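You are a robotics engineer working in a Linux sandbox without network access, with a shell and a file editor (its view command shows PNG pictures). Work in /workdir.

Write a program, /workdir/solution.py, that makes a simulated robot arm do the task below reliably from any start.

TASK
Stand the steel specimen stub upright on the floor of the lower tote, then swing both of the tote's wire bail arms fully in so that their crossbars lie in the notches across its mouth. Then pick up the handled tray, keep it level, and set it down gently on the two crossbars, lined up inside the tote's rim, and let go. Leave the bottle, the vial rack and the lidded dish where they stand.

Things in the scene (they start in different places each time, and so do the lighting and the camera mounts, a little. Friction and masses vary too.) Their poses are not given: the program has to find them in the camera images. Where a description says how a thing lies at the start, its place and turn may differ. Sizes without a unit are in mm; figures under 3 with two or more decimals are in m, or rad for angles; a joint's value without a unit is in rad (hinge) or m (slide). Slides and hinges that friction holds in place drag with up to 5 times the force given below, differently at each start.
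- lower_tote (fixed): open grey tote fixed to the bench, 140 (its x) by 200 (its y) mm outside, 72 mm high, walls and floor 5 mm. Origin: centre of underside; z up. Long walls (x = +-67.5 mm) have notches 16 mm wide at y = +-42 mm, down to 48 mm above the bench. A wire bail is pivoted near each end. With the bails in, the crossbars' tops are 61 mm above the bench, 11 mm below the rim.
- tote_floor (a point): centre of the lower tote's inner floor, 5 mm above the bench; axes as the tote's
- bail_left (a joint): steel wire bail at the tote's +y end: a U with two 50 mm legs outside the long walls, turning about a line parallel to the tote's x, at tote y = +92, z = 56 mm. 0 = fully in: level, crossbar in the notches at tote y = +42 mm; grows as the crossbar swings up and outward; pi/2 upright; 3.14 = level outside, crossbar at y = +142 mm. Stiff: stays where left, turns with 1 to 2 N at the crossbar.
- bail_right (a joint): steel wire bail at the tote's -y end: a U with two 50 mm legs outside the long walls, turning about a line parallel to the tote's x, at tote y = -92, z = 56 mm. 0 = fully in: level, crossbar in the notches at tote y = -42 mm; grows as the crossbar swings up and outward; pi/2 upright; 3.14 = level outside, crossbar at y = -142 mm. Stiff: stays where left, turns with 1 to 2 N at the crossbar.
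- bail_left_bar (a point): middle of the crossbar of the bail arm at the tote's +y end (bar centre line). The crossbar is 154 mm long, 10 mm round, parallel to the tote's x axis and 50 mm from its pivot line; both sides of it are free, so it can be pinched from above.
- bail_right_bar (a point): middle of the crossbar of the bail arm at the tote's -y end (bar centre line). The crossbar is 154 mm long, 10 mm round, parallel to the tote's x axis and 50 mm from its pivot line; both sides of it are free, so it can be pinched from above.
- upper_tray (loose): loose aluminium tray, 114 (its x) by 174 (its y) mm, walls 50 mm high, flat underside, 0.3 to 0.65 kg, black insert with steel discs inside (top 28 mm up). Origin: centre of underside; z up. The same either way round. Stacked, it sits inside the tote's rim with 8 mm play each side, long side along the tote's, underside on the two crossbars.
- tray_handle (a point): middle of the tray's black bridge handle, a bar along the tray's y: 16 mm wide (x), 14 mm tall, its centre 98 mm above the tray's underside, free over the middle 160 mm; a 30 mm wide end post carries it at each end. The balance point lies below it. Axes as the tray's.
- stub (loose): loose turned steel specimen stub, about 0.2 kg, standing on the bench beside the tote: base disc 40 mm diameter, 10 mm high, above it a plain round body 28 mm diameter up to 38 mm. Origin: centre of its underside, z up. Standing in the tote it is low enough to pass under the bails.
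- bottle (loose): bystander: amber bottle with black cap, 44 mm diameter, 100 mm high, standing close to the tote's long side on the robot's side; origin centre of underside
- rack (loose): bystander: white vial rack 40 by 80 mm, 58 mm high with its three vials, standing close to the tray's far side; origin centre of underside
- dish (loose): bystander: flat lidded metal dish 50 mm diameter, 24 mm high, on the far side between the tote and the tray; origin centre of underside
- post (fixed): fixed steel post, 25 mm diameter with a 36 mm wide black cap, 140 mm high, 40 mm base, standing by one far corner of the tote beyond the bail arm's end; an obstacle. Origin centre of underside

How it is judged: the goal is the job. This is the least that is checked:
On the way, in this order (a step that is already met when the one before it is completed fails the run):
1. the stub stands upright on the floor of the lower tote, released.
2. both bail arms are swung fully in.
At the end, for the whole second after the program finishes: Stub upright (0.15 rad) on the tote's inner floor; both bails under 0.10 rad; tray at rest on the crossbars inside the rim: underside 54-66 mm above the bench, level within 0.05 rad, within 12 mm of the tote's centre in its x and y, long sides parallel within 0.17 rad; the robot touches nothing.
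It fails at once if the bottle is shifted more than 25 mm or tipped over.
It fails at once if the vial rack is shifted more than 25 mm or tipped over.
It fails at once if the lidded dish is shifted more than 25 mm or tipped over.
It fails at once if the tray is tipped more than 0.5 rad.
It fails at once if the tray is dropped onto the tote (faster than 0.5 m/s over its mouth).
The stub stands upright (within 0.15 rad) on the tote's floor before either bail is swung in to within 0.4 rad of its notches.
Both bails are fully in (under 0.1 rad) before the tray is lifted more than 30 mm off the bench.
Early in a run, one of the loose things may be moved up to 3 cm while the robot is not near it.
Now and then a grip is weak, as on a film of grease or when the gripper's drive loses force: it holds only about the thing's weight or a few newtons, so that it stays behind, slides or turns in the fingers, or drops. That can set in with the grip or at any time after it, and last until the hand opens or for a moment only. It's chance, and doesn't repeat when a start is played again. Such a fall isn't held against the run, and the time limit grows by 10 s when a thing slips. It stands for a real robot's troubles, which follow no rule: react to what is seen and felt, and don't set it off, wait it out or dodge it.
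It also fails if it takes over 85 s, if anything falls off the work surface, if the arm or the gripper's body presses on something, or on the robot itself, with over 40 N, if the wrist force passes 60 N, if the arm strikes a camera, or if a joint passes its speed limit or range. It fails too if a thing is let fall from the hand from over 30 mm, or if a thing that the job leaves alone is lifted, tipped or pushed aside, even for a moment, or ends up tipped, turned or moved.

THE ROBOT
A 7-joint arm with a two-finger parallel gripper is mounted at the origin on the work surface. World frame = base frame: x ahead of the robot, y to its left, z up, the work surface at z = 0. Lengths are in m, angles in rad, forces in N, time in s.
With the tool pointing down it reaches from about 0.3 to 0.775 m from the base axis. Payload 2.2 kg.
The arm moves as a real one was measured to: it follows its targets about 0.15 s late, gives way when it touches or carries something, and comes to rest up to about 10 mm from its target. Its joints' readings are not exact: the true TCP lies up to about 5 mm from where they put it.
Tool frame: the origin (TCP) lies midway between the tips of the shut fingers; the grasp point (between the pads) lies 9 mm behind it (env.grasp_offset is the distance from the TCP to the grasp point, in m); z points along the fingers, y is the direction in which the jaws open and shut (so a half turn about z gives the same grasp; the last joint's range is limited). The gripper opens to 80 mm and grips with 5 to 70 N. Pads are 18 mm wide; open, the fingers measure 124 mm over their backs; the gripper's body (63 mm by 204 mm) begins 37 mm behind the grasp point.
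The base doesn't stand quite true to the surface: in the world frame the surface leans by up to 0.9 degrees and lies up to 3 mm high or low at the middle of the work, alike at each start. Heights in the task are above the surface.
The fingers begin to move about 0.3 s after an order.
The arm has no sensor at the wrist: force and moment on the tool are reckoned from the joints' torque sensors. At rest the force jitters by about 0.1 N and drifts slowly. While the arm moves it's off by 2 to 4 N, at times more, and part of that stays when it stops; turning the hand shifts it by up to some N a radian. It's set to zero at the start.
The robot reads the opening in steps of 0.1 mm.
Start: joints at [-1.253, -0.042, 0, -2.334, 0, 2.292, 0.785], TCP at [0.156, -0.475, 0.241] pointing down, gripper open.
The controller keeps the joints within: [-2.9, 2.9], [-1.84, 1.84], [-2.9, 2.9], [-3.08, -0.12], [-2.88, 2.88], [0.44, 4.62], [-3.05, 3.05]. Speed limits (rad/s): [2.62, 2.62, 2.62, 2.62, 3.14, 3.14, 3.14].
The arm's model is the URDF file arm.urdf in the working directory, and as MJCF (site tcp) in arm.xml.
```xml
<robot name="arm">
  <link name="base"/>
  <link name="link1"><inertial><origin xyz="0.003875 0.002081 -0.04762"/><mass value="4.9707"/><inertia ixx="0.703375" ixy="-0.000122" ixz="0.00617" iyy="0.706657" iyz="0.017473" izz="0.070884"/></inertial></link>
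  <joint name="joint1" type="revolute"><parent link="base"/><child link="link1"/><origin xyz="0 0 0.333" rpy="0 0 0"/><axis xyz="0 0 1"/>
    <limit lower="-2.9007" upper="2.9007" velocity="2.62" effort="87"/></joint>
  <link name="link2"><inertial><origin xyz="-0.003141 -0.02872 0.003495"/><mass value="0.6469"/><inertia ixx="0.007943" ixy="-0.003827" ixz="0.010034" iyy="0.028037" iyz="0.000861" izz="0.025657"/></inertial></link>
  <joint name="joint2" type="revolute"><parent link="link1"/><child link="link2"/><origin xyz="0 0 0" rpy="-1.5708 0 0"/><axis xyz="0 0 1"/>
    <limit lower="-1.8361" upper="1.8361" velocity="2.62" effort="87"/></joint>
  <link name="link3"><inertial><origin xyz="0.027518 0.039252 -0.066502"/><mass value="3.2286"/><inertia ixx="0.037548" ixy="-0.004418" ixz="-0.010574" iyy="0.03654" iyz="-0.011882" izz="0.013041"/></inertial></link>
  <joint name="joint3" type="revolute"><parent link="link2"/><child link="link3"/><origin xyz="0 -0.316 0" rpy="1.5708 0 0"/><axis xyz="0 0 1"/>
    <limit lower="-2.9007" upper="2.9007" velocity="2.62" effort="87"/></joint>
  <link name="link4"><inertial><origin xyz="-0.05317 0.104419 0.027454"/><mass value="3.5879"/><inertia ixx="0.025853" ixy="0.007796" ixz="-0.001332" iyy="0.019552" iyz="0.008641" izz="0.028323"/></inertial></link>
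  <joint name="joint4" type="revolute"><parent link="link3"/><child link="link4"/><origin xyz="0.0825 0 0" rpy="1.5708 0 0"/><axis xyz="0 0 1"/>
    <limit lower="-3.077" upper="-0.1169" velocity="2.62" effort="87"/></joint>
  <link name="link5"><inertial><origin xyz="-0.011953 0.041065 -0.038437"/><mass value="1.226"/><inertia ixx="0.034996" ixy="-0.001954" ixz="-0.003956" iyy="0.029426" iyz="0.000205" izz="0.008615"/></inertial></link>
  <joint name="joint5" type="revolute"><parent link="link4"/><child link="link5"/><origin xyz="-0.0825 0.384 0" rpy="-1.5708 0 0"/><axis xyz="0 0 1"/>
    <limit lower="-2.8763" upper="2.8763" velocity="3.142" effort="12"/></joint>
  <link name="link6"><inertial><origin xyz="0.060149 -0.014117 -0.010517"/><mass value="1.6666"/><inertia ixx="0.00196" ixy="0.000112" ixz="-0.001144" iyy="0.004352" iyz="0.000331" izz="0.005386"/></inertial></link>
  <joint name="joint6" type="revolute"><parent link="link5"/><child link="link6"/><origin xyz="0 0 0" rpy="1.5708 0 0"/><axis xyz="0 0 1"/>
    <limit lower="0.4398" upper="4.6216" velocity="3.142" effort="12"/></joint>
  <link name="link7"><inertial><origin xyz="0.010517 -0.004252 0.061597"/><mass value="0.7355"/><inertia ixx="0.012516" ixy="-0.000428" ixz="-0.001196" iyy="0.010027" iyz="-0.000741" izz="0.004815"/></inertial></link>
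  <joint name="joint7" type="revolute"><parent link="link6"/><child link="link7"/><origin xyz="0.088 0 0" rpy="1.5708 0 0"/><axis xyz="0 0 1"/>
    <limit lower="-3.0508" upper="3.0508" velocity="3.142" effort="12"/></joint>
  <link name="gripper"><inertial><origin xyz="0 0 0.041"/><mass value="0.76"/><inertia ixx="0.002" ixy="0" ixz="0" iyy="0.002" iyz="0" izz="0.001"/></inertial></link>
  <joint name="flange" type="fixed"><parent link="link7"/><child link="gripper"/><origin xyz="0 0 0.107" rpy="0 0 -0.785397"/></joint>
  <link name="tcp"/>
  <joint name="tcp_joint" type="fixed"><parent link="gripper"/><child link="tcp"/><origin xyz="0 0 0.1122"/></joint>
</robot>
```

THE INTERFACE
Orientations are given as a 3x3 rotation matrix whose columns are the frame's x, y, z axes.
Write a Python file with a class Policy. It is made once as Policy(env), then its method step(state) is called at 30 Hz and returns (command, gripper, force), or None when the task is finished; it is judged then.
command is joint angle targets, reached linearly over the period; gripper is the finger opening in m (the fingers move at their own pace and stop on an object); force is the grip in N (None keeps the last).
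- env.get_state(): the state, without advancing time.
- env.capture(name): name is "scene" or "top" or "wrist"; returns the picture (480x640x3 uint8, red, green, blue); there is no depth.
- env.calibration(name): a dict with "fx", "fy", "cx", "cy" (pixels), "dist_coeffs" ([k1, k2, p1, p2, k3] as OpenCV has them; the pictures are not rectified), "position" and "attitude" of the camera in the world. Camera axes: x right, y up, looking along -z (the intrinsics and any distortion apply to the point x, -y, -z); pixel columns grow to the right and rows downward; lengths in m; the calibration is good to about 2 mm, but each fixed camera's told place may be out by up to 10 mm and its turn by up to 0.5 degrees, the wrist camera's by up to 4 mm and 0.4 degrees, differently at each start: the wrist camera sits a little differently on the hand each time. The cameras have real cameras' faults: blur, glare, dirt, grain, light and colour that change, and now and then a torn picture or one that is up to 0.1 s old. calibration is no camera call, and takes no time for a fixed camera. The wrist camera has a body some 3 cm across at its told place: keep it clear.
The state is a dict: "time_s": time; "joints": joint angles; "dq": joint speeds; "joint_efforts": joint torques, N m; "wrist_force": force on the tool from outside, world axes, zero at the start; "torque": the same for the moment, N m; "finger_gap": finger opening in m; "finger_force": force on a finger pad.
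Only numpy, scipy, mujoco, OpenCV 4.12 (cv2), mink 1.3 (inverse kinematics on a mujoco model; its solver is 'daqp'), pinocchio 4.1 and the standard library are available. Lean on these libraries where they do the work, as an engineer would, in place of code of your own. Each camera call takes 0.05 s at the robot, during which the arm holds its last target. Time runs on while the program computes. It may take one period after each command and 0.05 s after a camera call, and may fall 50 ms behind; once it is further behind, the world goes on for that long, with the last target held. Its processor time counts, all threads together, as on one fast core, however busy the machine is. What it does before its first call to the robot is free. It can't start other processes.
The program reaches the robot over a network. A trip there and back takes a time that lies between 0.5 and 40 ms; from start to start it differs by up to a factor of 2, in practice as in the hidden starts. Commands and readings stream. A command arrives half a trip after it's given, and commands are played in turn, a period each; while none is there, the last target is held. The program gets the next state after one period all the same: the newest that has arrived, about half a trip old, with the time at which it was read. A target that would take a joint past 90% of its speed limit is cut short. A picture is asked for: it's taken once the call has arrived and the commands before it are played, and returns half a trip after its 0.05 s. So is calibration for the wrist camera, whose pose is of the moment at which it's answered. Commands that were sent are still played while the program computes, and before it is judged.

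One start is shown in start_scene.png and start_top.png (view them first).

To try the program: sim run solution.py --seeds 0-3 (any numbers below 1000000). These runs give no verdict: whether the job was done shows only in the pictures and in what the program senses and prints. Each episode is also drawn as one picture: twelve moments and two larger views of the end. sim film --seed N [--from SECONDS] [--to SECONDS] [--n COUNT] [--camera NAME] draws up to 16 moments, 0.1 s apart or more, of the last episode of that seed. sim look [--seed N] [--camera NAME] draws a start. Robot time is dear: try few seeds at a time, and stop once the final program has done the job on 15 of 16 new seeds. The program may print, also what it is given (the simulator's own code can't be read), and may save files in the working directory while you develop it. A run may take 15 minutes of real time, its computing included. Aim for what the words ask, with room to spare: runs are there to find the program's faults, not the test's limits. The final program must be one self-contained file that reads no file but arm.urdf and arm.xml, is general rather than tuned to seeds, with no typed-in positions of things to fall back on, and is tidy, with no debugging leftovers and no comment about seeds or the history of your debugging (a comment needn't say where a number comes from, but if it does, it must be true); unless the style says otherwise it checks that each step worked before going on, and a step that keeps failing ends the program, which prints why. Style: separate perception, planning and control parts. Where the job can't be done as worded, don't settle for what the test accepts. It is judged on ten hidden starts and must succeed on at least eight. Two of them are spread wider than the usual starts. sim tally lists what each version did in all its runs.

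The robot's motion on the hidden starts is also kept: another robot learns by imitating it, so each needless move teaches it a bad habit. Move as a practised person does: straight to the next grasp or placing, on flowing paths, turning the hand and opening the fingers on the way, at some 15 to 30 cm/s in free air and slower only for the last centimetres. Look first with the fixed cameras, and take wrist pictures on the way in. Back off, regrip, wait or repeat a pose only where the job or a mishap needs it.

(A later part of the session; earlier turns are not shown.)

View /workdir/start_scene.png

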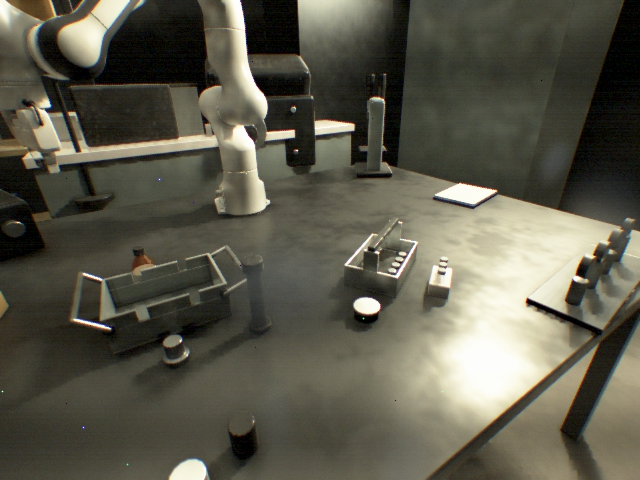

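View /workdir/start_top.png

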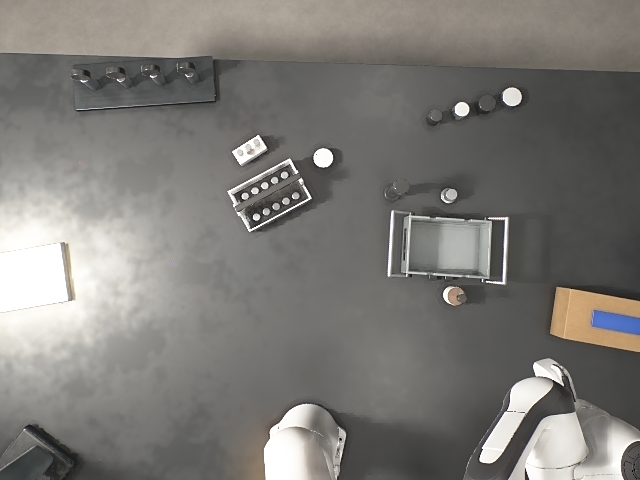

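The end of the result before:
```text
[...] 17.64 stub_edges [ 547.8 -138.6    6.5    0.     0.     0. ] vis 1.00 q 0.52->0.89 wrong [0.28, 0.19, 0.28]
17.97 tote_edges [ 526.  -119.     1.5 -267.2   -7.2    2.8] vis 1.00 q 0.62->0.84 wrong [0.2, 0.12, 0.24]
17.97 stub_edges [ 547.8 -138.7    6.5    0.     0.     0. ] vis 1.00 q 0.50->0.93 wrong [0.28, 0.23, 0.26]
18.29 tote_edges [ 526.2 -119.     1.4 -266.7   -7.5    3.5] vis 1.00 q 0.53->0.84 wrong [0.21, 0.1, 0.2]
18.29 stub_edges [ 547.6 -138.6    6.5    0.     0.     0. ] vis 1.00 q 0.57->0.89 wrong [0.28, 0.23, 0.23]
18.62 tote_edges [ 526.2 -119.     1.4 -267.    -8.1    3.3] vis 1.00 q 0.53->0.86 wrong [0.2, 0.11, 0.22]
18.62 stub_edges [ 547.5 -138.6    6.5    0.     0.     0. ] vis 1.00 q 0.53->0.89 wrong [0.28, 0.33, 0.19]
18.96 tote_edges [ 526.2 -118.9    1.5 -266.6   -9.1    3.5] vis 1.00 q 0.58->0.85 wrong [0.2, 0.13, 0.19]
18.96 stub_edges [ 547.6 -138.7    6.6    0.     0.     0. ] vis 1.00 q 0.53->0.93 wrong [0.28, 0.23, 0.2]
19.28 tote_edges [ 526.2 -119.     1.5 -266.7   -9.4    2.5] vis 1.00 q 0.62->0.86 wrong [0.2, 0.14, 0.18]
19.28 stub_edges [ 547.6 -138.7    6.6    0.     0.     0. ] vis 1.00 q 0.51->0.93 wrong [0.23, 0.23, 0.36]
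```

```bash
cd /workdir; sim run traced.py --seeds 0; python dev/an.py last fits; python dev/an.py last steps 7 40 3 | cut -c1-175
```

```text
seed 0: ran (28.6 s, 0.44 s of it while the program computed)
  peaks (forces smoothed over 0.04 s; joint_speed as a share of its limit): {'wrist_N': 28.61, 'joint_speed': 0.39}
  printed:
    14.9 Trying to swing in the left bail: the crossbar slipped out of the fingers.
    21.2 Trying to stack the tray: the fingers missed the tray.
    23.0 Trying to stack the tray: the fingers missed the tray.
    24.7 Trying to stack the tray: the fingers missed the tray.
    26.7 Trying to stack the tray: the fingers missed the tray.
    27.3 Stopped: could not stack the tray in 4 tries.
    log 530_-115 tray [-7.350e+01  3.884e+02  4.000e-01 -5.641e+02 -2.800e+00 -5.100e+00] bails 0.03 0.03
seed 0 drawn, picture: /workdir/pics/film_31_0.png
1 run
2.40 v3 tote_edges  [ 524.1 -116.9    0.6 -263.3   -3.8    1.9] vis 0.66 q 0.78 hand [ 468.  -277.6  195.8 -667.5] sp 0.27
2.40 v3 stub_edges  [ 659.5 -145.1    0.6   31.2    0.     0. ] vis 0.84 q 0.94 hand [ 468.  -277.6  195.8 -667.5] sp 0.27
2.73 v4 tote_edges  [ 529.9 -112.6   -0.3 -243.1   -5.9    2.9] vis 0.80 q 0.98 hand [ 539.9 -230.9  185.2 -527.8] sp 0.27
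2.73 v4 stub_edges  [ 659.2 -148.5    0.6   31.2    0.     0. ] vis 1.00 q 0.95 hand [ 539.9 -230.9  185.2 -527.8] sp 0.27
3.05 v5 tote_edges  [ 525.  -121.5    1.3 -258.6   -6.3    3. ] vis 0.55 q 0.93 hand [ 606.9 -179.8  173.4 -352.5] sp 0.26
3.05 v5 stub_edges  [ 660.3 -150.3    0.6   31.2    0.     0. ] vis 1.00 q 0.93 hand [ 606.9 -179.8  173.4 -352.5] sp 0.26
3.38 v6 tote_edges  [ 527.6 -122.2    2.8 -265.1   -6.3    1.4] vis 0.11 q 0.86 hand [ 656.1 -151.5  130.5 -257. ] sp 0.17
3.38 v6 stub_edges  [ 660.2 -151.5    0.6   31.2    0.     0. ] vis 1.00 q 0.95 hand [ 656.1 -151.5  130.5 -257. ] sp 0.17
3.71 v7 tote_edges  [ 531.4 -112.3    1.3 -258.8   -6.     2.9] vis 0.00 q 0.00 hand [ 659.6 -150.1   81.3 -258.5] sp 0.15
3.71 v7 stub_edges  [ 660.6 -151.4    0.6   31.2    0.     0. ] vis 1.00 q 0.98 hand [ 659.6 -150.1   81.3 -258.5] sp 0.15
4.90 v8 tote_edges  [ 510.3 -129.4    1.1 -258.8   -6.     2.9] vis 0.00 q 0.00 hand [ 660.9 -151.9   32.2 -260.4] sp 0.08
5.22 v9 tote_edges  [ 528.1 -117.8    1.3 -262.7   -6.     2.1] vis 0.07 q 0.67 hand [ 653.2 -150.2   88.7 -259.7] sp 0.25
5.55 v10 tote_edges  [ 525.8 -120.     1.  -257.1   -6.6    5.6] vis 0.59 q 0.86 hand [ 585.6 -141.7  126.3 -259.5] sp 0.23
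5.88 v11 tote_edges  [ 526.4 -118.5    0.5 -265.5   -9.5    5.1] vis 0.68 q 0.76 hand [ 544.3 -135.7   94.4 -258.6] sp 0.16
7.67 v12 stub_edges  [ 547.6 -134.5    5.8    0.     0.     0. ] vis 1.00 q 0.52 hand [ 549.7 -135.    66.6 -262. ] sp 0.21
8.00 v13 stub_edges  [ 547.8 -134.6    5.8    0.     0.     0. ] vis 1.00 q 0.81 hand [ 547.6 -134.6  118.8 -262.1] sp 0.03
8.33 v14 tote_edges  [ 525.7 -119.7    1.2 -266.3   -8.2    6.2] vis 0.73 q 0.95 hand [ 544.7 -137.8  119.5 -265.5] sp 0.06
8.67 v15 tote_edges  [ 523.5 -121.2    2.3 -263.9   -5.7    5.7] vis 0.51 q 0.76 hand [ 517.  -186.7  116.2 -266.8] sp 0.28
8.99 v16 tote_edges  [ 523.4 -117.8    1.1 -266.5   -7.7    5.5] vis 0.39 q 0.95 hand [ 482.1 -241.3  112.3 -265.2] sp 0.09
12.18 v17 tote_edges  [ 525.9 -117.5    1.  -264.3   -8.2    5.1] vis 0.30 q 0.57 hand [ 501.8 -158.7   50.3 -266.7] sp 0.08
12.52 v18 tote_edges  [ 526.1 -116.8    1.5 -262.    -7.6    3.8] vis 0.61 q 0.83 hand [ 505.6 -149.9  100.9 -264.6] sp 0.20
12.85 v19 tote_edges  [ 528.3 -116.7    1.  -266.8  -10.7    7.1] vis 0.81 q 0.77 hand [ 526.   -80.9  114.8 -264. ] sp 0.29
13.18 v20 tote_edges  [ 529.5 -119.1    1.  -265.1   -8.     5.3] vis 0.43 q 0.75 hand [ 554.3   -6.7  104.  -265.2] sp 0.16
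15.77 v21 tote_edges  [ 528.5 -117.8    1.4 -265.6  -10.9    4.8] vis 0.60 q 0.72 hand [ 541.   -59.8  104.6 -262.8] sp 0.16
16.10 v22 tote_edges  [ 528.7 -117.1    1.1 -265.9   -9.6    5.3] vis 0.82 q 0.94 hand [ 549.8  -38.3  140.  -257.4] sp 0.11
16.43 v23 tote_edges  [ 528.6 -118.8    0.7 -266.8   -9.3    6. ] vis 0.81 q 0.90 hand [ 549.   -36.8  141.1 -262.8] sp 0.13
18.79 v24 tote_edges  [ 527.6 -117.6    0.9 -270.7   -7.9    4.3] vis 0.32 q 0.72 hand [ 538.2  -77.4   50.5 -268.9] sp 0.02
19.12 v25 tote_edges  [ 528.5 -116.7    0.5 -266.5  -13.3    4.9] vis 0.68 q 0.66 hand [ 540.9  -68.6  109.  -246.4] sp 0.37
19.45 v26 tote_edges  [ 529.9 -117.     0.7 -263.9  -10.3    6.2] vis 0.85 q 0.74 hand [535.    3.3 170.3 -54.3] sp 0.28
19.84 v27 tray_edges  [ 512.6  302.1    0.7 -830.8    2.1   -0. ] vis 0.64 q 0.49 hand [534.5 107.  169.  237.7] sp 0.28
19.89 v27 tray_edges  [ 512.4  302.9    2.4 -796.1    0.2    1.8] vis 0.62 q 0.65 hand [534.5 107.  169.  237.7] sp 0.28
20.18 v28 tray_edges  [ 523.6  284.1    3.7 -808.5   -0.8    1.5] vis 1.00 q 0.54 hand [533.4 195.2 169.  485.3] sp 0.33
20.51 v29 tray_edges  [ 522.4  299.2    1.5 -798.5   -3.3    3.5] vis 0.95 q 0.72 hand [519.6 284.7 166.7 720. ] sp 0.15
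22.31 v30 tray_edges  [ 534.9  286.5    2.6 -827.2   -7.3    3.1] vis 0.79 q 0.78 hand [522.3 299.  109.5 770.8] sp 0.06
24.10 v31 tray_edges  [ 554.7  274.2    2.8 -844.1    3.2    4.9] vis 0.82 q 0.85 hand [537.5 284.4 110.7 736.3] sp 0.07
25.79 v32 tray_edges  [ 559.7  276.3    2.8 -827.7   -9.2    4.6] vis 0.85 q 0.91 hand [536.1 285.5 110.3 743.1] sp 0.07
7.02 stand_stub/let_go        [25.1 -9.4 31.4] err [ 0.3  0.6  1.4  0.7 -1.1  0. ] F [-6.  -0.7  1.5] gap 26.3 40.0 cpu 0 bails 2.95 2.65
7.12 stand_stub/rise_and_look [24.7 -9.4 31.2] err [-0.1  0.7  0.7  0.7 -0.3  0. ] F [-6.5 -0.1 -0.2] gap 31.9 0.0 cpu 1 bails 2.95 2.65
7.22 stand_stub/rise_and_look [24.4 -9.4 31. ] err [-0.4  0.7  0.6  0.7  0.3  0. ] F [-6.1 -0.1 -0. ] gap 41.0 0.0 cpu 1 bails 2.95 2.65
7.32 stand_stub/rise_and_look [24.5 -9.4 31.2] err [-0.3  0.7 -0.5  0.7 -0.2  0. ] F [-6.3 -0.3 -0.8] gap 43.6 0.0 cpu 1 bails 2.95 2.65
7.42 stand_stub/rise_and_look [25.5 -9.4 35.1] err [ 0.7  0.5 -2.4  0.7 -2.3  0.1] F [-6.6 -1.1 -2.8] gap 44.0 0.0 cpu 1 bails 2.95 2.65
7.52 stand_stub/rise_and_look [26.7 -9.3 46. ] err [ 1.7  0.2 -3.1  0.7 -3.2  0.1] F [-5.  -0.5 -2.9] gap 44.0 0.0 cpu 1 bails 2.95 2.65
7.62 stand_stub/rise_and_look [27.6 -9.2 64. ] err [ 2.4  0.  -1.9  0.7 -3.4  0.1] F [-4.7 -0.6 -2.7] gap 44.0 0.0 cpu 10 bails 2.95 2.65
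7.78 stand_stub/rise_and_look [27.6 -9.  97.6] err [ 2.2  0.1  2.8  0.7 -2.9  0.1] F [-4.9 -0.  -1.2] gap 44.0 0.0 cpu 0 bails 2.95 2.65
7.88 stand_stub/rise_and_look [ 26.4  -9.  112.3] err [ 0.9  0.4  3.2  0.7 -1.7  0. ] F [-5.1 -1.2 -0. ] gap 44.0 0.0 cpu 0 bails 2.95 2.65
8.03 swing_bail/travel        [ 25.6  -9.2 120. ] err [-0.   0.4  0.6  0.3 -0.4  0. ] F [-5.5 -1.3 -1. ] gap 44.0 0.0 cpu 1 bails 2.95 2.65
8.13 swing_bail/travel        [ 24.9  -9.7 119.5] err [-0.8  0.1 -1.  -0.6  1.  -0. ] F [-5.1 -1.  -1.1] gap 44.0 0.0 cpu 1 bails 2.95 2.65
8.23 swing_bail/travel        [ 24.3 -10.9 118.9] err [-1.   0.2 -1.5 -2.6  2.5 -0. ] F [-5.2 -0.6 -0.1] gap 44.0 0.0 cpu 1 bails 2.95 2.65
8.40 swing_bail/travel        [ 21.9 -22.5 117.5] err [ 0.7  0.7 -1.9 -2.3  2.9  0. ] F [-6.4 -0.1  0. ] gap 38.6 0.0 cpu 1 bails 2.95 2.67
8.50 swing_bail/travel        [ 18.1 -37.8 116.7] err [ 1.5  0.8 -2.  -2.   2.4  0.1] F [-3.7  1.7 -0.3] gap 29.4 0.0 cpu 1 bails 2.95 2.67
8.60 swing_bail/travel        [ 11.3 -61.9 115.6] err [ 0.6 -1.2 -2.1 -2.2  2.2  0.2] F [-4.8 -1.  -1.4] gap 26.5 0.0 cpu 25 bails 2.95 2.67
8.77 swing_bail/travel        [  -1.4 -104.4  114.3] err [-2.1 -5.1 -1.8 -3.3  1.4  0.2] F [-5.3 -1.2 -1.2] gap 26.0 0.0 cpu 0 bails 2.95 2.67
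8.87 swing_bail/travel        [  -6.6 -120.5  113.6] err [-1.3 -3.  -1.1 -1.7  0.8  0.1] F [-5.9 -0.5  0.1] gap 26.0 0.0 cpu 0 bails 2.95 2.67
9.03 swing_bail/travel        [ -11.4 -133.5  107.5] err [-0.6 -0.2  1.2 -0.  -0.1 -0.1] F [-7.1 -2.3  1.2] gap 26.0 0.0 cpu 1 bails 2.95 2.67
9.12 swing_bail/travel        [ -12.5 -135.9   97.4] err [-0.6  0.5  1.1  0.2 -0.  -0. ] F [-7.1 -2.4  1.5] gap 26.0 0.0 cpu 0 bails 2.95 2.67
9.22 swing_bail/close_on      [ -13.  -135.7   84.4] err [-0.8  1.  -0.5  0.4 -0.2  0. ] F [-7.2 -1.9  1.4] gap 26.0 0.0 cpu 0 bails 2.95 2.67
9.32 swing_bail/close_on      [ -12.8 -135.9   73.3] err [-0.5  0.9 -2.1  0.4 -0.2  0. ] F [-6.1 -1.   0.7] gap 26.0 0.0 cpu 0 bails 2.95 2.67
9.43 swing_bail/close_on      [ -12.1 -136.1   67.8] err [ 0.1  0.5 -2.3  0.4 -0.4 -0. ] F [-6.3 -1.2 -0.4] gap 26.0 0.0 cpu 1 bails 2.95 2.67
9.53 swing_bail/close_on      [ -11.2 -136.2   67.6] err [ 0.9  0.1 -1.2  0.4 -1.5 -0.2] F [-5.9 -1.3 -0.3] gap 25.3 0.0 cpu 0 bails 2.95 2.67
9.62 swing_bail/close_on      [ -10.3 -136.5   68.2] err [ 1.7 -0.3 -0.5  0.4 -3.3 -0.6] F [-6.4 -1.4 -0.2] gap 17.5 0.0 cpu 0 bails 2.95 2.67
9.72 swing_bail/close_on      [ -10.3 -136.4   68.2] err [ 1.7 -0.3 -0.5  0.5 -3.1 -0.6] F [-5.3 -2.9 -2.2] gap 9.4 25.0 cpu 0 bails 2.95 2.67
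9.82 swing_bail/tick          [ -10.3 -136.4   68.2] err [ 1.7 -0.3 -0.5  0.4 -3.1 -0.6] F [-4.2 -1.  -3. ] gap 9.4 25.0 cpu 1 bails 2.95 2.67
9.93 swing_bail/tick          [ -10.4 -136.4   68.2] err [ 1.7 -0.3 -0.5  0.4 -3.1 -0.6] F [-4.3 -1.6 -2.5] gap 9.4 25.0 cpu 1 bails 2.95 2.67
10.03 swing_bail/tick          [ -10.3 -136.3   68.5] err [ 1.7 -0.7 -1.3  0.6 -3.3 -0.5] F [-4.4 -1.7 -4.5] gap 9.4 25.0 cpu 1 bails 2.95 2.67
10.12 swing_bail/tick          [ -10.2 -134.9   71. ] err [ 1.4 -2.  -3.1 -0.1 -3.6 -0.6] F [-4.5 -4.9 -7. ] gap 9.4 25.0 cpu 1 bails 2.95 2.67
10.22 swing_bail/tick          [ -10.1 -131.6   77.1] err [ 0.9 -4.4 -4.1 -2.1 -3.8 -0.9] F [-6.  -8.4 -6.4] gap 9.4 25.0 cpu 1 bails 2.95 2.67
10.32 swing_bail/tick          [ -10.  -125.2   85.3] err [ 0.4 -6.5 -2.7 -3.6 -4.3 -1.4] F [-6.8 -9.2 -2.8] gap 9.4 25.0 cpu 1 bails 2.95 2.67
10.43 swing_bail/tick          [  -9.8 -116.9   92.8] err [ 0.2 -7.9 -0.2 -4.6 -5.9 -1.9] F [-7.6 -9.5 -0.4] gap 9.4 25.0 cpu 0 bails 2.95 2.67
10.53 swing_bail/tick          [  -9.6 -107.2   98.4] err [ 0.1 -8.9  2.8 -5.2 -8.2 -2.4] F [-9.2 -9.9  2.5] gap 9.4 25.0 cpu 1 bails 2.95 2.67
10.62 swing_bail/tick          [ -9.4 -96.6 101.9] err [  0.2  -9.4   6.1  -5.6 -11.   -2.7] F [-8.5 -9.8  6.8] gap 9.4 25.0 cpu 1 bails 2.95 2.67
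10.72 swing_bail/tick          [ -9.1 -85.  102.6] err [  0.6  -8.7   9.   -5.1 -11.5  -2.5] F [-6.8 -8.7  7.1] gap 9.4 25.0 cpu 1 bails 2.95 2.67
10.82 swing_bail/tick          [ -8.9 -73.   98.7] err [  1.4  -6.8   9.5  -4.  -11.6  -2.3] F [-6.8 -6.7  8.3] gap 9.4 25.0 cpu 1 bails 2.95 2.67
10.93 swing_bail/tick          [ -8.6 -61.8  91.7] err [  2.3  -4.6   9.1  -2.8 -11.9  -2.1] F [-6.  -5.   5.9] gap 9.4 25.0 cpu 1 bails 2.95 2.67
11.03 swing_bail/tick          [ -8.3 -53.   82.6] err [  3.   -3.    8.4  -2.  -13.   -2.1] F [-3.7 -4.1  5.8] gap 9.4 25.0 cpu 1 bails 2.95 2.67
11.12 swing_bail/tick          [ -8.1 -46.6  72.6] err [  3.5  -1.9   8.   -1.3 -14.   -2. ] F [-5.  -3.   5.8] gap 9.4 25.0 cpu 1 bails 2.95 2.67
11.22 swing_bail/tick          [ -8.  -42.5  61.9] err [  3.9  -0.8   7.8  -0.5 -12.8  -2. ] F [-4.4 -1.1  5.2] gap 9.4 25.0 cpu 1 bails 2.95 2.67
11.32 swing_bail/tick          [ -7.9 -40.6  52.2] err [  4.4   0.3   6.8   0.4 -12.1  -2. ] F [-4.8 -0.4  3.8] gap 9.4 25.0 cpu 1 bails 2.95 2.67
11.43 swing_bail/tick          [ -7.9 -40.3  46.9] err [  4.5   0.8   6.    0.9 -11.4  -2. ] F [-4.   0.9  3.9] gap 9.4 25.0 cpu 1 bails 2.95 2.67
11.53 swing_bail/let_go        [ -7.9 -40.3  46.2] err [  4.6   0.9   6.2   0.9 -11.1  -2. ] F [-4.4  1.   3.8] gap 9.4 25.0 cpu 2 bails 2.95 0.01
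11.62 swing_bail/let_go        [ -7.9 -40.3  46.2] err [  4.6   0.9   5.8   0.9 -11.1  -2. ] F [-4.6  1.1  3.8] gap 9.4 25.0 cpu 1 bails 2.95 0.01
11.72 swing_bail/let_go        [ -7.9 -40.3  47.8] err [  4.5   0.9   3.7   0.9 -10.2  -2. ] F [-2.6 -0.5 -2. ] gap 9.4 25.0 cpu 0 bails 2.95 0.01
11.82 swing_bail/travel        [ -9.  -40.3  47.9] err [ 3.5  1.2  2.5  0.8 -6.8 -1.9] F [-5.3 -1.6 -0.9] gap 12.2 0.0 cpu 14 bails 2.95 0.01
11.93 swing_bail/travel        [-11.9 -40.4  46.2] err [ 0.7  1.8  0.9  0.5 -0.7 -1.8] F [-4.6 -1.3 -1.1] gap 21.2 0.0 cpu 1 bails 2.95 0.01
12.03 swing_bail/travel        [-12.7 -41.5  45.9] err [-0.4  1.  -0.  -1.5  0.8 -1.8] F [-4.6 -1.7 -2. ] gap 25.5 0.0 cpu 1 bails 2.95 0.01
12.12 swing_bail/travel        [-12.5 -43.6  48.9] err [-0.8 -1.1 -1.3 -2.2  0.9 -1.6] F [-4.9 -1.2 -3. ] gap 26.0 0.0 cpu 15 bails 2.95 0.01
12.28 swing_bail/travel        [-11.3 -44.4  67.6] err [-0.1 -2.6 -1.2 -2.   0.2 -0.7] F [-7.  -1.2 -2.4] gap 26.0 0.0 cpu 1 bails 2.95 0.01
12.38 swing_bail/travel        [-11.1 -41.5  85.4] err [-0.3 -3.   0.3 -0.6  0.6 -0.2] F [-7.7 -2.9 -0.7] gap 26.0 0.0 cpu 2 bails 2.95 0.01
12.55 swing_bail/travel        [-10.3 -21.4 111.5] err [-0.6 -1.6  4.3 -0.1  0.6 -0. ] F [-5.7 -2.8  0.3] gap 26.0 0.0 cpu 2 bails 2.95 -0.01
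12.65 swing_bail/travel        [-10.4  -1.7 117.9] err [-1.9 -0.9  4.6  1.1  0.9  0. ] F [-6.7 -3.5  0.8] gap 26.0 0.0 cpu 1 bails 2.95 -0.01
12.75 swing_bail/travel        [ -9.8  23.7 116.1] err [-2.8 -0.1  3.1  0.4  2.1 -0. ] F [-7.  -1.8  1.1] gap 26.0 0.0 cpu 1 bails 2.95 -0.01
12.92 swing_bail/travel        [ -6.   71.6 108. ] err [-0.9  2.9 -0.3  0.3  4.5 -0.3] F [-6.2 -1.9 -0.4] gap 26.0 0.0 cpu 3 bails 2.93 -0.03
13.02 swing_bail/travel        [ -3.5  95.4 104.8] err [-0.5  1.  -0.8 -0.1  2.4  0. ] F [-5.4 -2.9 -0.9] gap 26.0 0.0 cpu 1 bails 2.93 -0.03
13.12 swing_bail/travel        [ -1.4 115.2 102.6] err [ 0.2 -0.2 -0.2 -0.8  0.6  0.5] F [-6.2 -1.2  0.3] gap 26.0 0.0 cpu 22 bails 2.93 0.01
13.28 swing_bail/travel        [ -0.7 136.4  94.3] err [ 0.1  1.3  1.3 -0.4  3.  -0.2] F [-6.5 -2.6 -0.1] gap 26.0 0.0 cpu 0 bails 2.93 0.01
13.38 swing_bail/travel        [ -0.7 140.1  83.8] err [-0.6  0.3  1.2 -0.3  3.8 -0.4] F [-7.  -0.8  1.1] gap 26.0 0.0 cpu 1 bails 2.93 0.01
13.47 swing_bail/close_on      [ -1.  139.9  70.8] err [-1.2 -0.7 -0.4 -0.9  3.8 -0.4] F [-7.7 -0.8  0.4] gap 26.0 0.0 cpu 1 bails 2.93 0.01
13.57 swing_bail/close_on      [ -1.2 139.8  60.5] err [-1.3 -0.7 -1.7 -1.   3.2 -0.2] F [-6.6 -1.3 -0.2] gap 26.0 0.0 cpu 2 bails 2.93 0.01
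13.68 swing_bail/close_on      [ -0.8 139.9  55.9] err [-0.9 -0.7 -1.6 -1.   2.2  0.1] F [-6.5 -2.1 -0.5] gap 26.0 0.0 cpu 1 bails 2.93 0.01
13.78 swing_bail/close_on      [  0.1 140.2  56.1] err [-0.  -0.7 -0.4 -0.9  0.6  0.6] F [-6.2 -2.  -0.3] gap 23.2 0.0 cpu 1 bails 2.93 0.01
13.88 swing_bail/close_on      [  0.8 141.4  56.7] err [ 1.   0.3  0.2  0.1 -1.3  1.7] F [-2.7  6.6 -4.9] gap 14.5 4.9 cpu 1 bails 2.93 0.01
13.97 swing_bail/close_on      [  0.6 144.   56.8] err [ 1.5  2.9  0.4  1.7 -3.   1.6] F [-6.6 -3.3 -1.9] gap 9.4 25.0 cpu 1 bails 2.93 0.01
14.07 swing_bail/tick          [  0.6 143.9  56.8] err [ 1.5  2.8  0.4  1.5 -3.   1.4] F [-6.2  0.7 -2. ] gap 9.4 25.0 cpu 1 bails 2.93 0.01
14.18 swing_bail/tick          [  0.6 143.9  56.8] err [ 1.5  2.8  0.2  1.5 -3.   1.4] F [-6.2  0.8 -2.1] gap 9.4 25.0 cpu 1 bails 2.93 0.01
14.28 swing_bail/tick          [  0.7 143.9  57.1] err [ 1.7  3.3 -1.7  1.5 -3.4  1.5] F [-4.5  1.5 -6.3] gap 9.4 25.0 cpu 1 bails 2.93 0.01
14.38 swing_bail/tick          [  0.8 143.4  59.6] err [ 2.3  4.9 -5.4  1.6 -4.1  1.7] F [ -3.1   6.  -10.3] gap 9.4 25.0 cpu 1 bails 2.93 0.01
< truncated lines 118-135 >
...ls 0.99 0.03
16.47 swing_bail/travel        [  0.4  74.9 135.2] err [-0.3 -2.1  1.1  0.5  1.2 -1.2] F [-4.9 -1.   0.6] gap 26.0 0.0 cpu 1 bails 0.99 0.03
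16.57 swing_bail/travel        [ -0.1  67.  126. ] err [-1.1 -3.6  0.6  0.1  2.2 -1.3] F [-5.3 -0.9  1. ] gap 26.0 0.0 cpu 0 bails 0.99 0.03
16.67 swing_bail/travel        [ -0.4  64.7 112.7] err [-0.9 -1.8 -0.7  1.2  1.5 -1.1] F [-6.5 -0.7  0.1] gap 26.0 0.0 cpu 0 bails 0.99 0.03
16.77 swing_bail/close_on      [-0.6 64.6 98.8] err [-0.7 -0.1 -2.6  1.8  1.2 -0.9] F [-6.3 -1.2 -1.1] gap 26.0 0.0 cpu 1 bails 0.99 0.03
16.87 swing_bail/close_on      [-1.  64.5 89.2] err [-0.9  0.2 -3.6  1.8  0.6 -0.8] F [-5.5 -1.5 -0.3] gap 26.0 0.0 cpu 1 bails 0.99 0.03
16.97 swing_bail/close_on      [-0.8 64.5 86. ] err [-0.6  0.2 -2.6  1.8 -0.1 -0.6] F [-5.7 -2.4 -0.6] gap 26.0 0.0 cpu 1 bails 0.99 0.03
17.07 swing_bail/close_on      [ 0.8 64.8 87.1] err [ 1.   0.  -0.7  1.8 -3.2 -0.1] F [-5.8 -1.7  0.4] gap 23.2 0.0 cpu 1 bails 0.99 0.03
17.17 swing_bail/close_on      [ 1.8 64.9 87.8] err [ 2.  -0.1  0.   1.7 -4.9  0.1] F [-9.  -9.1  4.2] gap 14.4 5.7 cpu 1 bails 0.99 0.03
17.27 swing_bail/close_on      [ 1.8 62.5 88.1] err [ 1.3 -2.4  0.3 -1.1 -2.7 -1. ] F [-2.1 -1.8 -6.3] gap 9.4 25.0 cpu 1 bails 0.99 0.03
17.37 swing_bail/tick          [ 1.8 62.5 88.1] err [ 1.3 -2.4  0.3 -1.1 -2.7 -1. ] F [-2.2 -3.7 -5. ] gap 9.4 25.0 cpu 1 bails 0.99 0.03
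17.47 swing_bail/tick          [ 1.7 62.5 88.1] err [ 1.3 -2.3  0.4 -1.1 -2.7 -1. ] F [-2.1 -3.6 -5.1] gap 9.4 25.0 cpu 1 bails 0.99 0.03
17.57 swing_bail/tick          [ 1.8 62.2 87.9] err [ 1.7 -0.8  1.5 -0.8 -2.9 -0.9] F [-5.4  1.2  3.1] gap 9.4 25.0 cpu 1 bails 0.99 0.03
17.67 swing_bail/tick          [ 1.7 61.2 87.1] err [ 2.6  3.1  4.9  0.5 -3.7  0.6] F [-6.   3.2  6.1] gap 9.4 25.0 cpu 1 bails 0.99 0.03
17.77 swing_bail/tick          [ 1.6 57.6 83.6] err [ 3.3  6.   9.1  0.9 -5.6  3. ] F [-6.9  5.1  9.4] gap 9.4 25.0 cpu 1 bails 0.99 0.03
17.87 swing_bail/tick          [ 1.4 52.  76.5] err [ 3.   5.7 11.6  0.4 -6.4  3.3] F [-7.3  3.  10.1] gap 9.4 25.0 cpu 2 bails 0.99 0.03
17.97 swing_bail/tick          [ 1.3 46.6 66.3] err [ 2.2  3.4 11.8 -1.  -6.6  3. ] F [-5.7  0.4 10.6] gap 9.4 25.0 cpu 1 bails 0.99 0.03
18.07 swing_bail/tick          [ 1.3 43.4 56. ] err [ 1.6  1.  10.4 -2.2 -6.7  2.8] F [-5.7 -0.3 10. ] gap 9.4 25.0 cpu 8 bails 0.99 0.03
18.17 swing_bail/tick          [ 1.2 42.4 50.1] err [ 1.3 -0.1  9.1 -3.4 -6.   2.6] F [-6.  -1.6  8.7] gap 9.4 25.0 cpu 1 bails 0.99 0.03
18.27 swing_bail/let_go        [ 1.2 42.3 49.2] err [ 1.2 -0.3  9.2 -3.5 -5.5  2.5] F [-7.1 -2.2  8.3] gap 9.4 25.0 cpu 1 bails 0.01 0.03
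18.37 swing_bail/let_go        [ 1.2 42.4 49.2] err [ 1.2 -0.3  8.6 -3.5 -5.5  2.6] F [-7.2 -2.5  8.1] gap 9.4 25.0 cpu 0 bails 0.01 0.03
18.47 swing_bail/let_go        [ 1.3 42.4 49.8] err [ 1.2 -0.3  4.4 -3.5 -5.3  2.5] F [-2.7 -2.5 -2.6] gap 9.4 25.0 cpu 0 bails 0.01 0.03
18.57 stack_tray/travel        [ 0.8 42.3 49.8] err [ 0.7 -0.3  1.5 -3.5 -3.4  2.3] F [-4.6 -1.2  0.3] gap 12.2 0.0 cpu 10 bails 0.01 0.03
18.67 stack_tray/travel        [-0.4 42.1 49.1] err [-0.5 -0.1  0.7 -3.5 -0.3  1.9] F [-5.4 -1.1 -0.5] gap 21.2 0.0 cpu 1 bails 0.01 0.03
18.82 stack_tray/travel        [-0.2 42.3 52.3] err [-0.2 -0.1 -2.  -3.6  0.5  1.9] F [-6.3 -0.9 -3.3] gap 25.8 0.0 cpu 1 bails 0.01 0.03
18.93 stack_tray/travel        [ 0.9 43.  65.4] err [ 0.9 -0.7 -4.5 -5.3  0.1  2.5] F [-4.6 -2.8 -4.8] gap 26.0 0.0 cpu 1 bails 0.01 0.03
19.02 stack_tray/travel        [ 1.1 47.6 93.4] err [ 2.1 -1.2 -2.5 -7.8  0.2  3.1] F [-4.8 -3.2 -2.6] gap 26.3 0.0 cpu 1 bails 0.01 0.03
19.18 stack_tray/travel        [ -4.9  70.1 145.9] err [ 2.   0.6  7.9 -5.9  0.3  4. ] F [-7.1 -1.3 -0. ] gap 38.1 0.0 cpu 1 bails -0.01 0.03
19.28 stack_tray/travel        [-13.1  90.3 165.2] err [-0.4  1.3  9.  -7.6  0.7  4.3] F [-6.9 -3.8  0.5] gap 39.8 0.0 cpu 2 bails -0.01 0.03
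19.38 stack_tray/travel        [-22.3 115.3 169.1] err [-1.8  2.2  4.4 -4.3  2.4  4.3] F [-7.6 -3.5 -0.7] gap 39.9 0.0 cpu 27 bails 0.03 0.03
19.55 stack_tray/travel        [-36.9 159.2 168.4] err [-3.3  3.4  0.9 -1.2  3.6  4.5] F [-6.3 -2.3  0.2] gap 39.9 0.0 cpu 2 bails 0.03 0.03
19.65 stack_tray/travel        [-42.9 182.5 168.2] err [-2.5  0.5  0.7 -2.7  1.6  4.6] F [-7.8 -4.   1.2] gap 39.9 0.0 cpu 1 bails 0.03 0.03
19.75 stack_tray/travel        [-48.6 208.5 167.6] err [-0.8 -0.   0.2 -2.1 -0.8  4.6] F [-7.5 -4.7 -0.4] gap 39.9 0.0 cpu 1 bails 0.03 0.03
19.96 stack_tray/travel        [-64.4 264.2 166.5] err [-0.3  1.7 -0.8 -4.8 -0.9  4.8] F [-8.2 -2.1  0.2] gap 39.9 0.0 cpu 2 bails 0.03 0.03
20.06 stack_tray/travel        [-69.9 283.6 166.3] err [  0.1  -5.2  -0.9 -13.3  -0.5   4.3] F [-7.2 -6.9 -0.7] gap 39.9 0.0 cpu 2 bails 0.03 0.03
20.22 stack_tray/travel        [-85.1 331.  167.6] err [ 0.7  0.3  0.5  0.1 -2.8  4.3] F [-7.7 -8.4 -0.7] gap 39.9 0.0 cpu 1 bails 0.03 0.03
20.32 stack_tray/travel        [-98.2 360.4 167.2] err [-0.6  4.5  0.2  1.6 -2.2  4.5] F [-6.9 -6.5  0.3] gap 39.9 0.0 cpu 2 bails 0.03 0.03
20.42 stack_tray/travel        [-108.8  381.   165.9] err [-0.7  3.8 -0.2  2.6 -1.3  4.7] F [-6.3 -7.1 -0.3] gap 39.9 0.0 cpu 1 bails 0.03 0.03
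20.57 stack_tray/travel        [-120.8  398.8  157.8] err [-1.   2.2  0.6  5.7  2.2  5.3] F [-6.9 -6.5  0.4] gap 39.9 0.0 cpu 2 bails 0.03 0.03
20.68 stack_tray/travel        [-123.8  402.6  147.6] err [-0.4  0.9  1.1  2.8  3.   4.5] F [-7.  -6.3  1. ] gap 39.9 0.0 cpu 1 bails 0.03 0.03
20.77 stack_tray/travel        [-123.   401.9  132.3] err [-0.3 -0.5  0.2 -0.7  2.8  3.3] F [-8.  -6.2  1.5] gap 39.9 0.0 cpu 2 bails 0.03 0.03
20.88 stack_tray/travel        [-120.3  400.8  115.5] err [-0.9 -1.  -1.5 -2.4  2.2  2.4] F [-8.6 -7.   0.4] gap 39.9 0.0 cpu 2 bails 0.03 0.03
20.98 stack_tray/close_on      [-115.5  401.2  104.5] err [ 0.7 -0.6  1.2 -3.  -2.3  0.4] F [-10.2  -7.4   7.2] gap 39.9 3.4 cpu 2 bails 0.03 0.03
21.07 stack_tray/close_on      [-113.4  402.4  104.6] err [ 1.5  0.6 10.8 -3.3 -5.9 -0.7] F [-11.7  -8.2  11.8] gap 39.9 6.2 cpu 1 bails 0.03 0.03
21.18 stack_tray/close_on      [-113.3  402.4  104.5] err [ 1.4  0.6 15.6 -2.8 -5.6 -1.1] F [-13.   -8.3  14.7] gap 39.9 7.5 cpu 1 bails 0.03 0.03
21.27 back_off/let_go          [-113.2  402.2  104.3] err [ 1.4  0.4 16.9 -2.3 -5.4 -1.6] F [-10.   -9.9  15.4] gap 39.3 7.7 cpu 1 bails 0.03 0.03
21.38 back_off/let_go          [-110.2  400.4  104.1] err [ 3.9 -2.2 16.7 -2.7 -8.3 -6.3] F [ -8.9 -10.5  19.4] gap 31.6 9.4 cpu 1 bails 0.03 0.03
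21.48 back_off/let_go          [-106.8  398.8  104. ] err [  6.7  -4.6  16.6  -3.6 -13.5  -9.4] F [ -6.9 -10.3  18.9] gap 21.9 9.9 cpu 2 bails 0.03 0.03
21.57 back_off/let_go          [-106.7  399.6  103.9] err [  7.   -3.8  16.6  -0.6 -16.4 -10.5] F [-11.2 -11.   22.1] gap 20.5 11.9 cpu 0 bails 0.03 0.03
21.68 back_off/let_go          [-109.9  402.8  103.9] err [  4.8   0.1  16.5   6.8 -16.3 -10.5] F [-11.6 -11.   22.4] gap 29.4 12.3 cpu 1 bails 0.03 0.03
21.77 back_off/let_go          [-113.2  405.9  103.9] err [  2.4   4.   16.5  12.8 -16.2 -10.3] F [-12.2  -8.6  24.3] gap 39.2 12.8 cpu 1 bails 0.03 0.03
21.88 stack_tray/travel        [-116.1  408.7  103.9] err [  0.4   7.5  16.4  10.7 -16.6  -8.8] F [-13.1  -6.5  25. ] gap 49.1 12.8 cpu 1 bails 0.03 0.03
21.98 stack_tray/travel        [-117.4  410.1  103.9] err [ -0.6   9.1  16.1   8.1 -17.1  -6.9] F [-13.2  -5.2  25.7] gap 54.2 13.1 cpu 1 bails 0.03 0.03
22.07 stack_tray/travel        [-116.9  409.8  104.5] err [ -0.1   8.7  11.7   5.  -18.2  -5. ] F [-7.9 -3.3  9.1] gap 54.8 4.7 cpu 2 bails 0.03 0.03
22.18 stack_tray/travel        [-115.6  405.7  105.2] err [  0.    4.4  -0.2   1.8 -10.1  -1.8] F [-7.4 -6.  -1. ] gap 52.2 0.0 cpu 1 bails 0.03 0.03
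22.34 stack_tray/travel        [-112.5  399.4  111. ] err [  1.3  -2.5 -11.6  -3.3  -0.2   0.7] F [-7.3 -6.3 -1.4] gap 40.8 0.0 cpu 1 bails 0.03 0.03
22.44 stack_tray/travel        [-112.5  399.4  112.7] err [ 1.3 -2.5 -8.5 -3.2 -0.2  0.9] F [-7.8 -6.3  0.4] gap 40.1 0.0 cpu 2 bails 0.03 0.03
22.54 stack_tray/travel        [-113.6  399.9  104.8] err [-0.  -1.2 -6.4 -1.   1.   1.7] F [-8.6 -7.2  6.6] gap 40.1 4.3 cpu 1 bails 0.03 0.03
22.64 stack_tray/travel        [-111.1  401.6  104.5] err [ 1.   1.6  4.6  1.7 -7.1 -0.2] F [-12.5  -7.2  14.8] gap 39.9 7.7 cpu 1 bails 0.03 0.03
22.74 stack_tray/close_on      [-108.9  401.3  104.4] err [ -0.2   4.   12.3   4.8 -10.9  -0.2] F [-12.4  -5.   16.2] gap 39.9 8.7 cpu 1 bails 0.03 0.03
22.84 stack_tray/close_on      [-105.7  400.3  104.3] err [ -0.8   5.6  15.4   7.5 -14.   -0.6] F [-12.4  -2.8  18.8] gap 39.9 9.6 cpu 0 bails 0.03 0.03
22.94 stack_tray/close_on      [-102.4  399.1  104.2] err [ -0.3   5.9  15.9   6.4 -16.5  -1.2] F [-12.3  -2.8  20.3] gap 39.9 10.4 cpu 1 bails 0.03 0.03
23.04 back_off/let_go          [-99.9 398.3 104.1] err [  1.    5.5  15.7   1.5 -18.8  -1.7] F [-13.1  -4.4  22.1] gap 39.9 11.1 cpu 1 bails 0.03 0.03
23.14 back_off/let_go          [-97.4 396.9 104.1] err [  2.9   3.5  15.7  -3.4 -21.   -3.1] F [-11.3  -5.9  20.8] gap 34.5 10.7 cpu 0 bails 0.03 0.03
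23.24 back_off/let_go          [-93.6 394.5 104. ] err [  6.    0.2  15.7 -10.1 -23.6  -5. ] F [-10.8  -6.7  20.9] gap 25.1 10.4 cpu 0 bails 0.03 0.03
23.34 back_off/let_go          [-90.  392.2 104. ] err [  8.9  -2.9  15.7 -12.7 -25.3  -6.8] F [-11.3  -4.3  20.5] gap 18.4 10.6 cpu 1 bails 0.03 0.03
23.44 back_off/let_go          [-91.7 394.3 104. ] err [  7.8  -0.5  15.7  -7.7 -25.8  -5.5] F [-13.6  -6.8  22.7] gap 26.1 11.6 cpu 0 bails 0.03 0.03
23.54 back_off/let_go          [-94.4 397.1 104. ] err [  5.9   2.9  15.7  -1.4 -25.8  -5.4] F [-12.9  -7.   23. ] gap 35.8 11.7 cpu 0 bails 0.03 0.03
23.64 stack_tray/travel        [-96.7 399.6 104. ] err [  4.3   5.9  15.7   4.  -25.9  -5.4] F [-12.4  -6.5  21.8] gap 45.7 11.3 cpu 1 bails 0.03 0.03
23.74 stack_tray/travel        [-97.9 400.8 104. ] err [  3.5   7.4  15.6   6.7 -26.   -4.9] F [-12.   -5.4  21.7] gap 53.4 11.2 cpu 1 bails 0.03 0.03
23.84 stack_tray/travel        [-97.6 400.6 104.4] err [  3.8   7.1  13.2   6.  -26.5  -5. ] F [-8.1 -4.7 10.4] gap 54.7 5.6 cpu 1 bails 0.03 0.03
23.94 stack_tray/travel        [-96.7 397.  105.1] err [  3.6   3.4   3.5   0.7 -19.8  -3.3] F [-7.1 -5.2 -0.9] gap 54.2 0.1 cpu 1 bails 0.03 0.03
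24.04 stack_tray/travel        [-95.7 391.5 108. ] err [ 3.1 -2.2 -7.8 -7.  -7.3 -0. ] F [-6.9 -6.7 -3.2] gap 46.5 0.0 cpu 21 bails 0.03 0.03
24.20 stack_tray/travel        [-95.  390.2 116. ] err [ 3.4 -3.6 -8.1 -9.3 -5.3  0.8] F [-6.5 -7.6 -0.6] gap 40.2 0.0 cpu 1 bails 0.03 0.03
24.30 stack_tray/travel        [-96.4 391.1 111.9] err [ 2.3 -2.4 -5.  -6.8 -3.5  1.3] F [-6.8 -8.1  0.8] gap 40.1 0.0 cpu 0 bails 0.03 0.03
24.40 stack_tray/close_on      [-96.5 393.1 104.6] err [ 2.8 -0.4 -0.6 -4.2 -8.  -1.7] F [-7.4 -8.9  9.5] gap 39.9 3.4 cpu 1 bails 0.03 0.03
24.50 stack_tray/close_on      [-96.2 393.7 104.5] err [  3.2   0.1   9.1  -3.7 -10.7  -2.7] F [-11.5 -11.   15.6] gap 39.9 7.4 cpu 1 bails 0.03 0.03
24.60 stack_tray/close_on      [-96.3 393.7 104.4] err [  3.2   0.1  14.3  -3.7 -10.5  -2.7] F [-11.9 -11.2  18.9] gap 39.9 9.0 cpu 1 bails 0.03 0.03
24.70 back_off/let_go          [-96.2 393.6 104.3] err [  3.2  -0.   15.8  -3.2 -10.5  -3.1] F [ -8.6 -12.4  18.8] gap 39.3 9.0 cpu 0 bails 0.03 0.03
24.80 back_off/let_go          [-93.6 392.4 104. ] err [  5.5  -1.9  15.7  -3.1 -14.3  -8.6] F [ -7.9 -11.8  22.1] gap 31.6 10.9 cpu 1 bails 0.03 0.03
24.90 back_off/let_go          [-91.2 392.  104. ] err [  7.6  -2.9  15.6  -4.7 -20.3 -12.1] F [ -7.1 -12.5  21.5] gap 21.9 10.9 cpu 0 bails 0.03 0.03
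25.00 back_off/let_go          [-90.7 392.9 104. ] err [  8.3  -2.1  15.7  -2.7 -24.6 -13.2] F [-12.1 -13.1  24.5] gap 15.1 12.6 cpu 0 bails 0.03 0.03
25.10 back_off/let_go          [-93.4 395.7 104. ] err [  6.5   1.3  15.7   3.4 -24.8 -12.5] F [-12.5 -12.1  24.1] gap 22.9 12.6 cpu 1 bails 0.03 0.03
25.20 back_off/let_go          [-96.5 399.  104. ] err [  4.4   5.3  15.7  10.4 -25.  -11.7] F [-13.5  -9.9  23.3] gap 32.6 12.4 cpu 0 bails 0.03 0.03
25.30 stack_tray/travel        [-99.2 401.9 104. ] err [  2.5   8.8  15.7  14.6 -25.8  -8.6] F [-14.   -7.   24.4] gap 42.5 12.7 cpu 12 bails 0.03 0.03
25.40 stack_tray/travel        [-101.1  404.   104.1] err [  1.2  11.3  15.7  15.8 -26.9  -5.2] F [-11.9  -4.9  23.5] gap 52.0 12.2 cpu 1 bails 0.03 0.03
25.50 stack_tray/travel        [-100.9  404.1  104.3] err [  1.5  11.3  14.8  14.1 -27.7  -4.2] F [-9.4 -3.1 17.1] gap 54.6 8.8 cpu 1 bails 0.03 0.03
25.60 stack_tray/travel        [-99.5 401.1 104.9] err [  2.    8.1   7.6   9.  -23.1  -2.9] F [-6.5 -4.2  3.2] gap 54.8 1.9 cpu 1 bails 0.03 0.03
25.70 stack_tray/travel        [-98.1 394.  106.2] err [ 1.5  0.9 -5.   1.8 -7.7 -0.1] F [-7.8 -7.  -0.5] gap 49.5 0.0 cpu 1 bails 0.03 0.03
25.86 stack_tray/travel        [-96.1 390.2 114.3] err [ 2.4 -3.3 -9.5 -3.2 -2.   0.9] F [-8.4 -6.1 -0.2] gap 40.4 0.0 cpu 1 bails 0.03 0.03
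25.96 stack_tray/travel        [-96.9 390.7 113.8] err [ 1.6 -2.6 -6.4 -1.7 -0.8  1.3] F [-7.5 -8.   2.1] gap 40.1 0.0 cpu 1 bails 0.03 0.03
26.06 stack_tray/travel        [-97.9 391.9 104.2] err [ 0.1 -0.8 -5.   0.3 -0.8  1.3] F [-32.8 -21.6  73.8] gap 39.9 43.0 cpu 1 bails 0.03 0.03
26.16 stack_tray/travel        [-94.4 394.2 104.6] err [ 1.3  1.8  6.4 -1.  -7.9 -0.6] F [-12.7  -8.2  15.7] gap 39.9 7.9 cpu 1 bails 0.03 0.03
26.26 stack_tray/travel        [-90.4 394.8 104.5] err [  0.6   3.3  13.1  -1.7 -11.3  -1.5] F [-13.9  -6.4  16.8] gap 39.9 8.7 cpu 1 bails 0.03 0.03
26.36 stack_tray/close_on      [-85.  394.8 104.4] err [  0.1   4.4  15.7  -1.1 -15.5  -2.6] F [-14.1  -6.   17.6] gap 39.9 9.5 cpu 1 bails 0.03 0.03
26.46 stack_tray/close_on      [-79.4 394.2 104.3] err [  0.3   4.6  15.9  -0.3 -16.9  -3.1] F [-14.8  -5.5  19.5] gap 39.9 10.2 cpu 2 bails 0.03 0.03
26.56 stack_tray/close_on      [-75.4 394.  104.3] err [  0.8   4.7  15.9  -0.4 -16.6  -3.1] F [-15.   -5.3  21.1] gap 39.9 10.9 cpu 1 bails 0.03 0.03
26.66 back_off/let_go          [-73.  393.8 104.3] err [  1.7   4.6  15.9  -0.8 -17.7  -3.5] F [-15.2  -5.4  20.3] gap 39.9 10.6 cpu 1 bails 0.03 0.03
26.76 back_off/let_go          [-70.6 392.5 104.2] err [  3.5   2.7  15.9  -2.  -18.8  -4.9] F [-12.6  -7.6  19.3] gap 34.5 10.3 cpu 0 bails 0.03 0.03
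26.86 back_off/let_go          [-66.8 390.  104.2] err [  6.6  -0.7  15.9  -3.5 -21.3  -7.2] F [-11.3  -9.7  19. ] gap 25.1 10.0 cpu 1 bails 0.03 0.03
26.96 back_off/let_go          [-62.9 387.4 104.1] err [  9.7  -4.2  15.8  -5.  -24.1  -9.6] F [ -8.6 -11.5  18.4] gap 15.2 9.8 cpu 1 bails 0.03 0.03
27.06 back_off/let_go          [-63.5 388.7 104.1] err [  9.4  -2.8  15.8  -2.7 -25.2  -8.6] F [-13.4 -10.2  21.3] gap 19.8 11.5 cpu 2 bails 0.03 0.03
27.16 back_off/let_go          [-66.5 392.  104.1] err [  7.4   1.1  15.8  -1.  -25.3  -7.8] F [-12.9 -10.2  23.7] gap 29.2 12.4 cpu 1 bails 0.03 0.03
27.26 back_off/let_go          [-69.4 395.2 104.1] err [  5.4   5.   15.8  -0.4 -25.3  -7.5] F [-13.   -7.7  24.1] gap 39.2 12.7 cpu 0 bails 0.03 0.03
```

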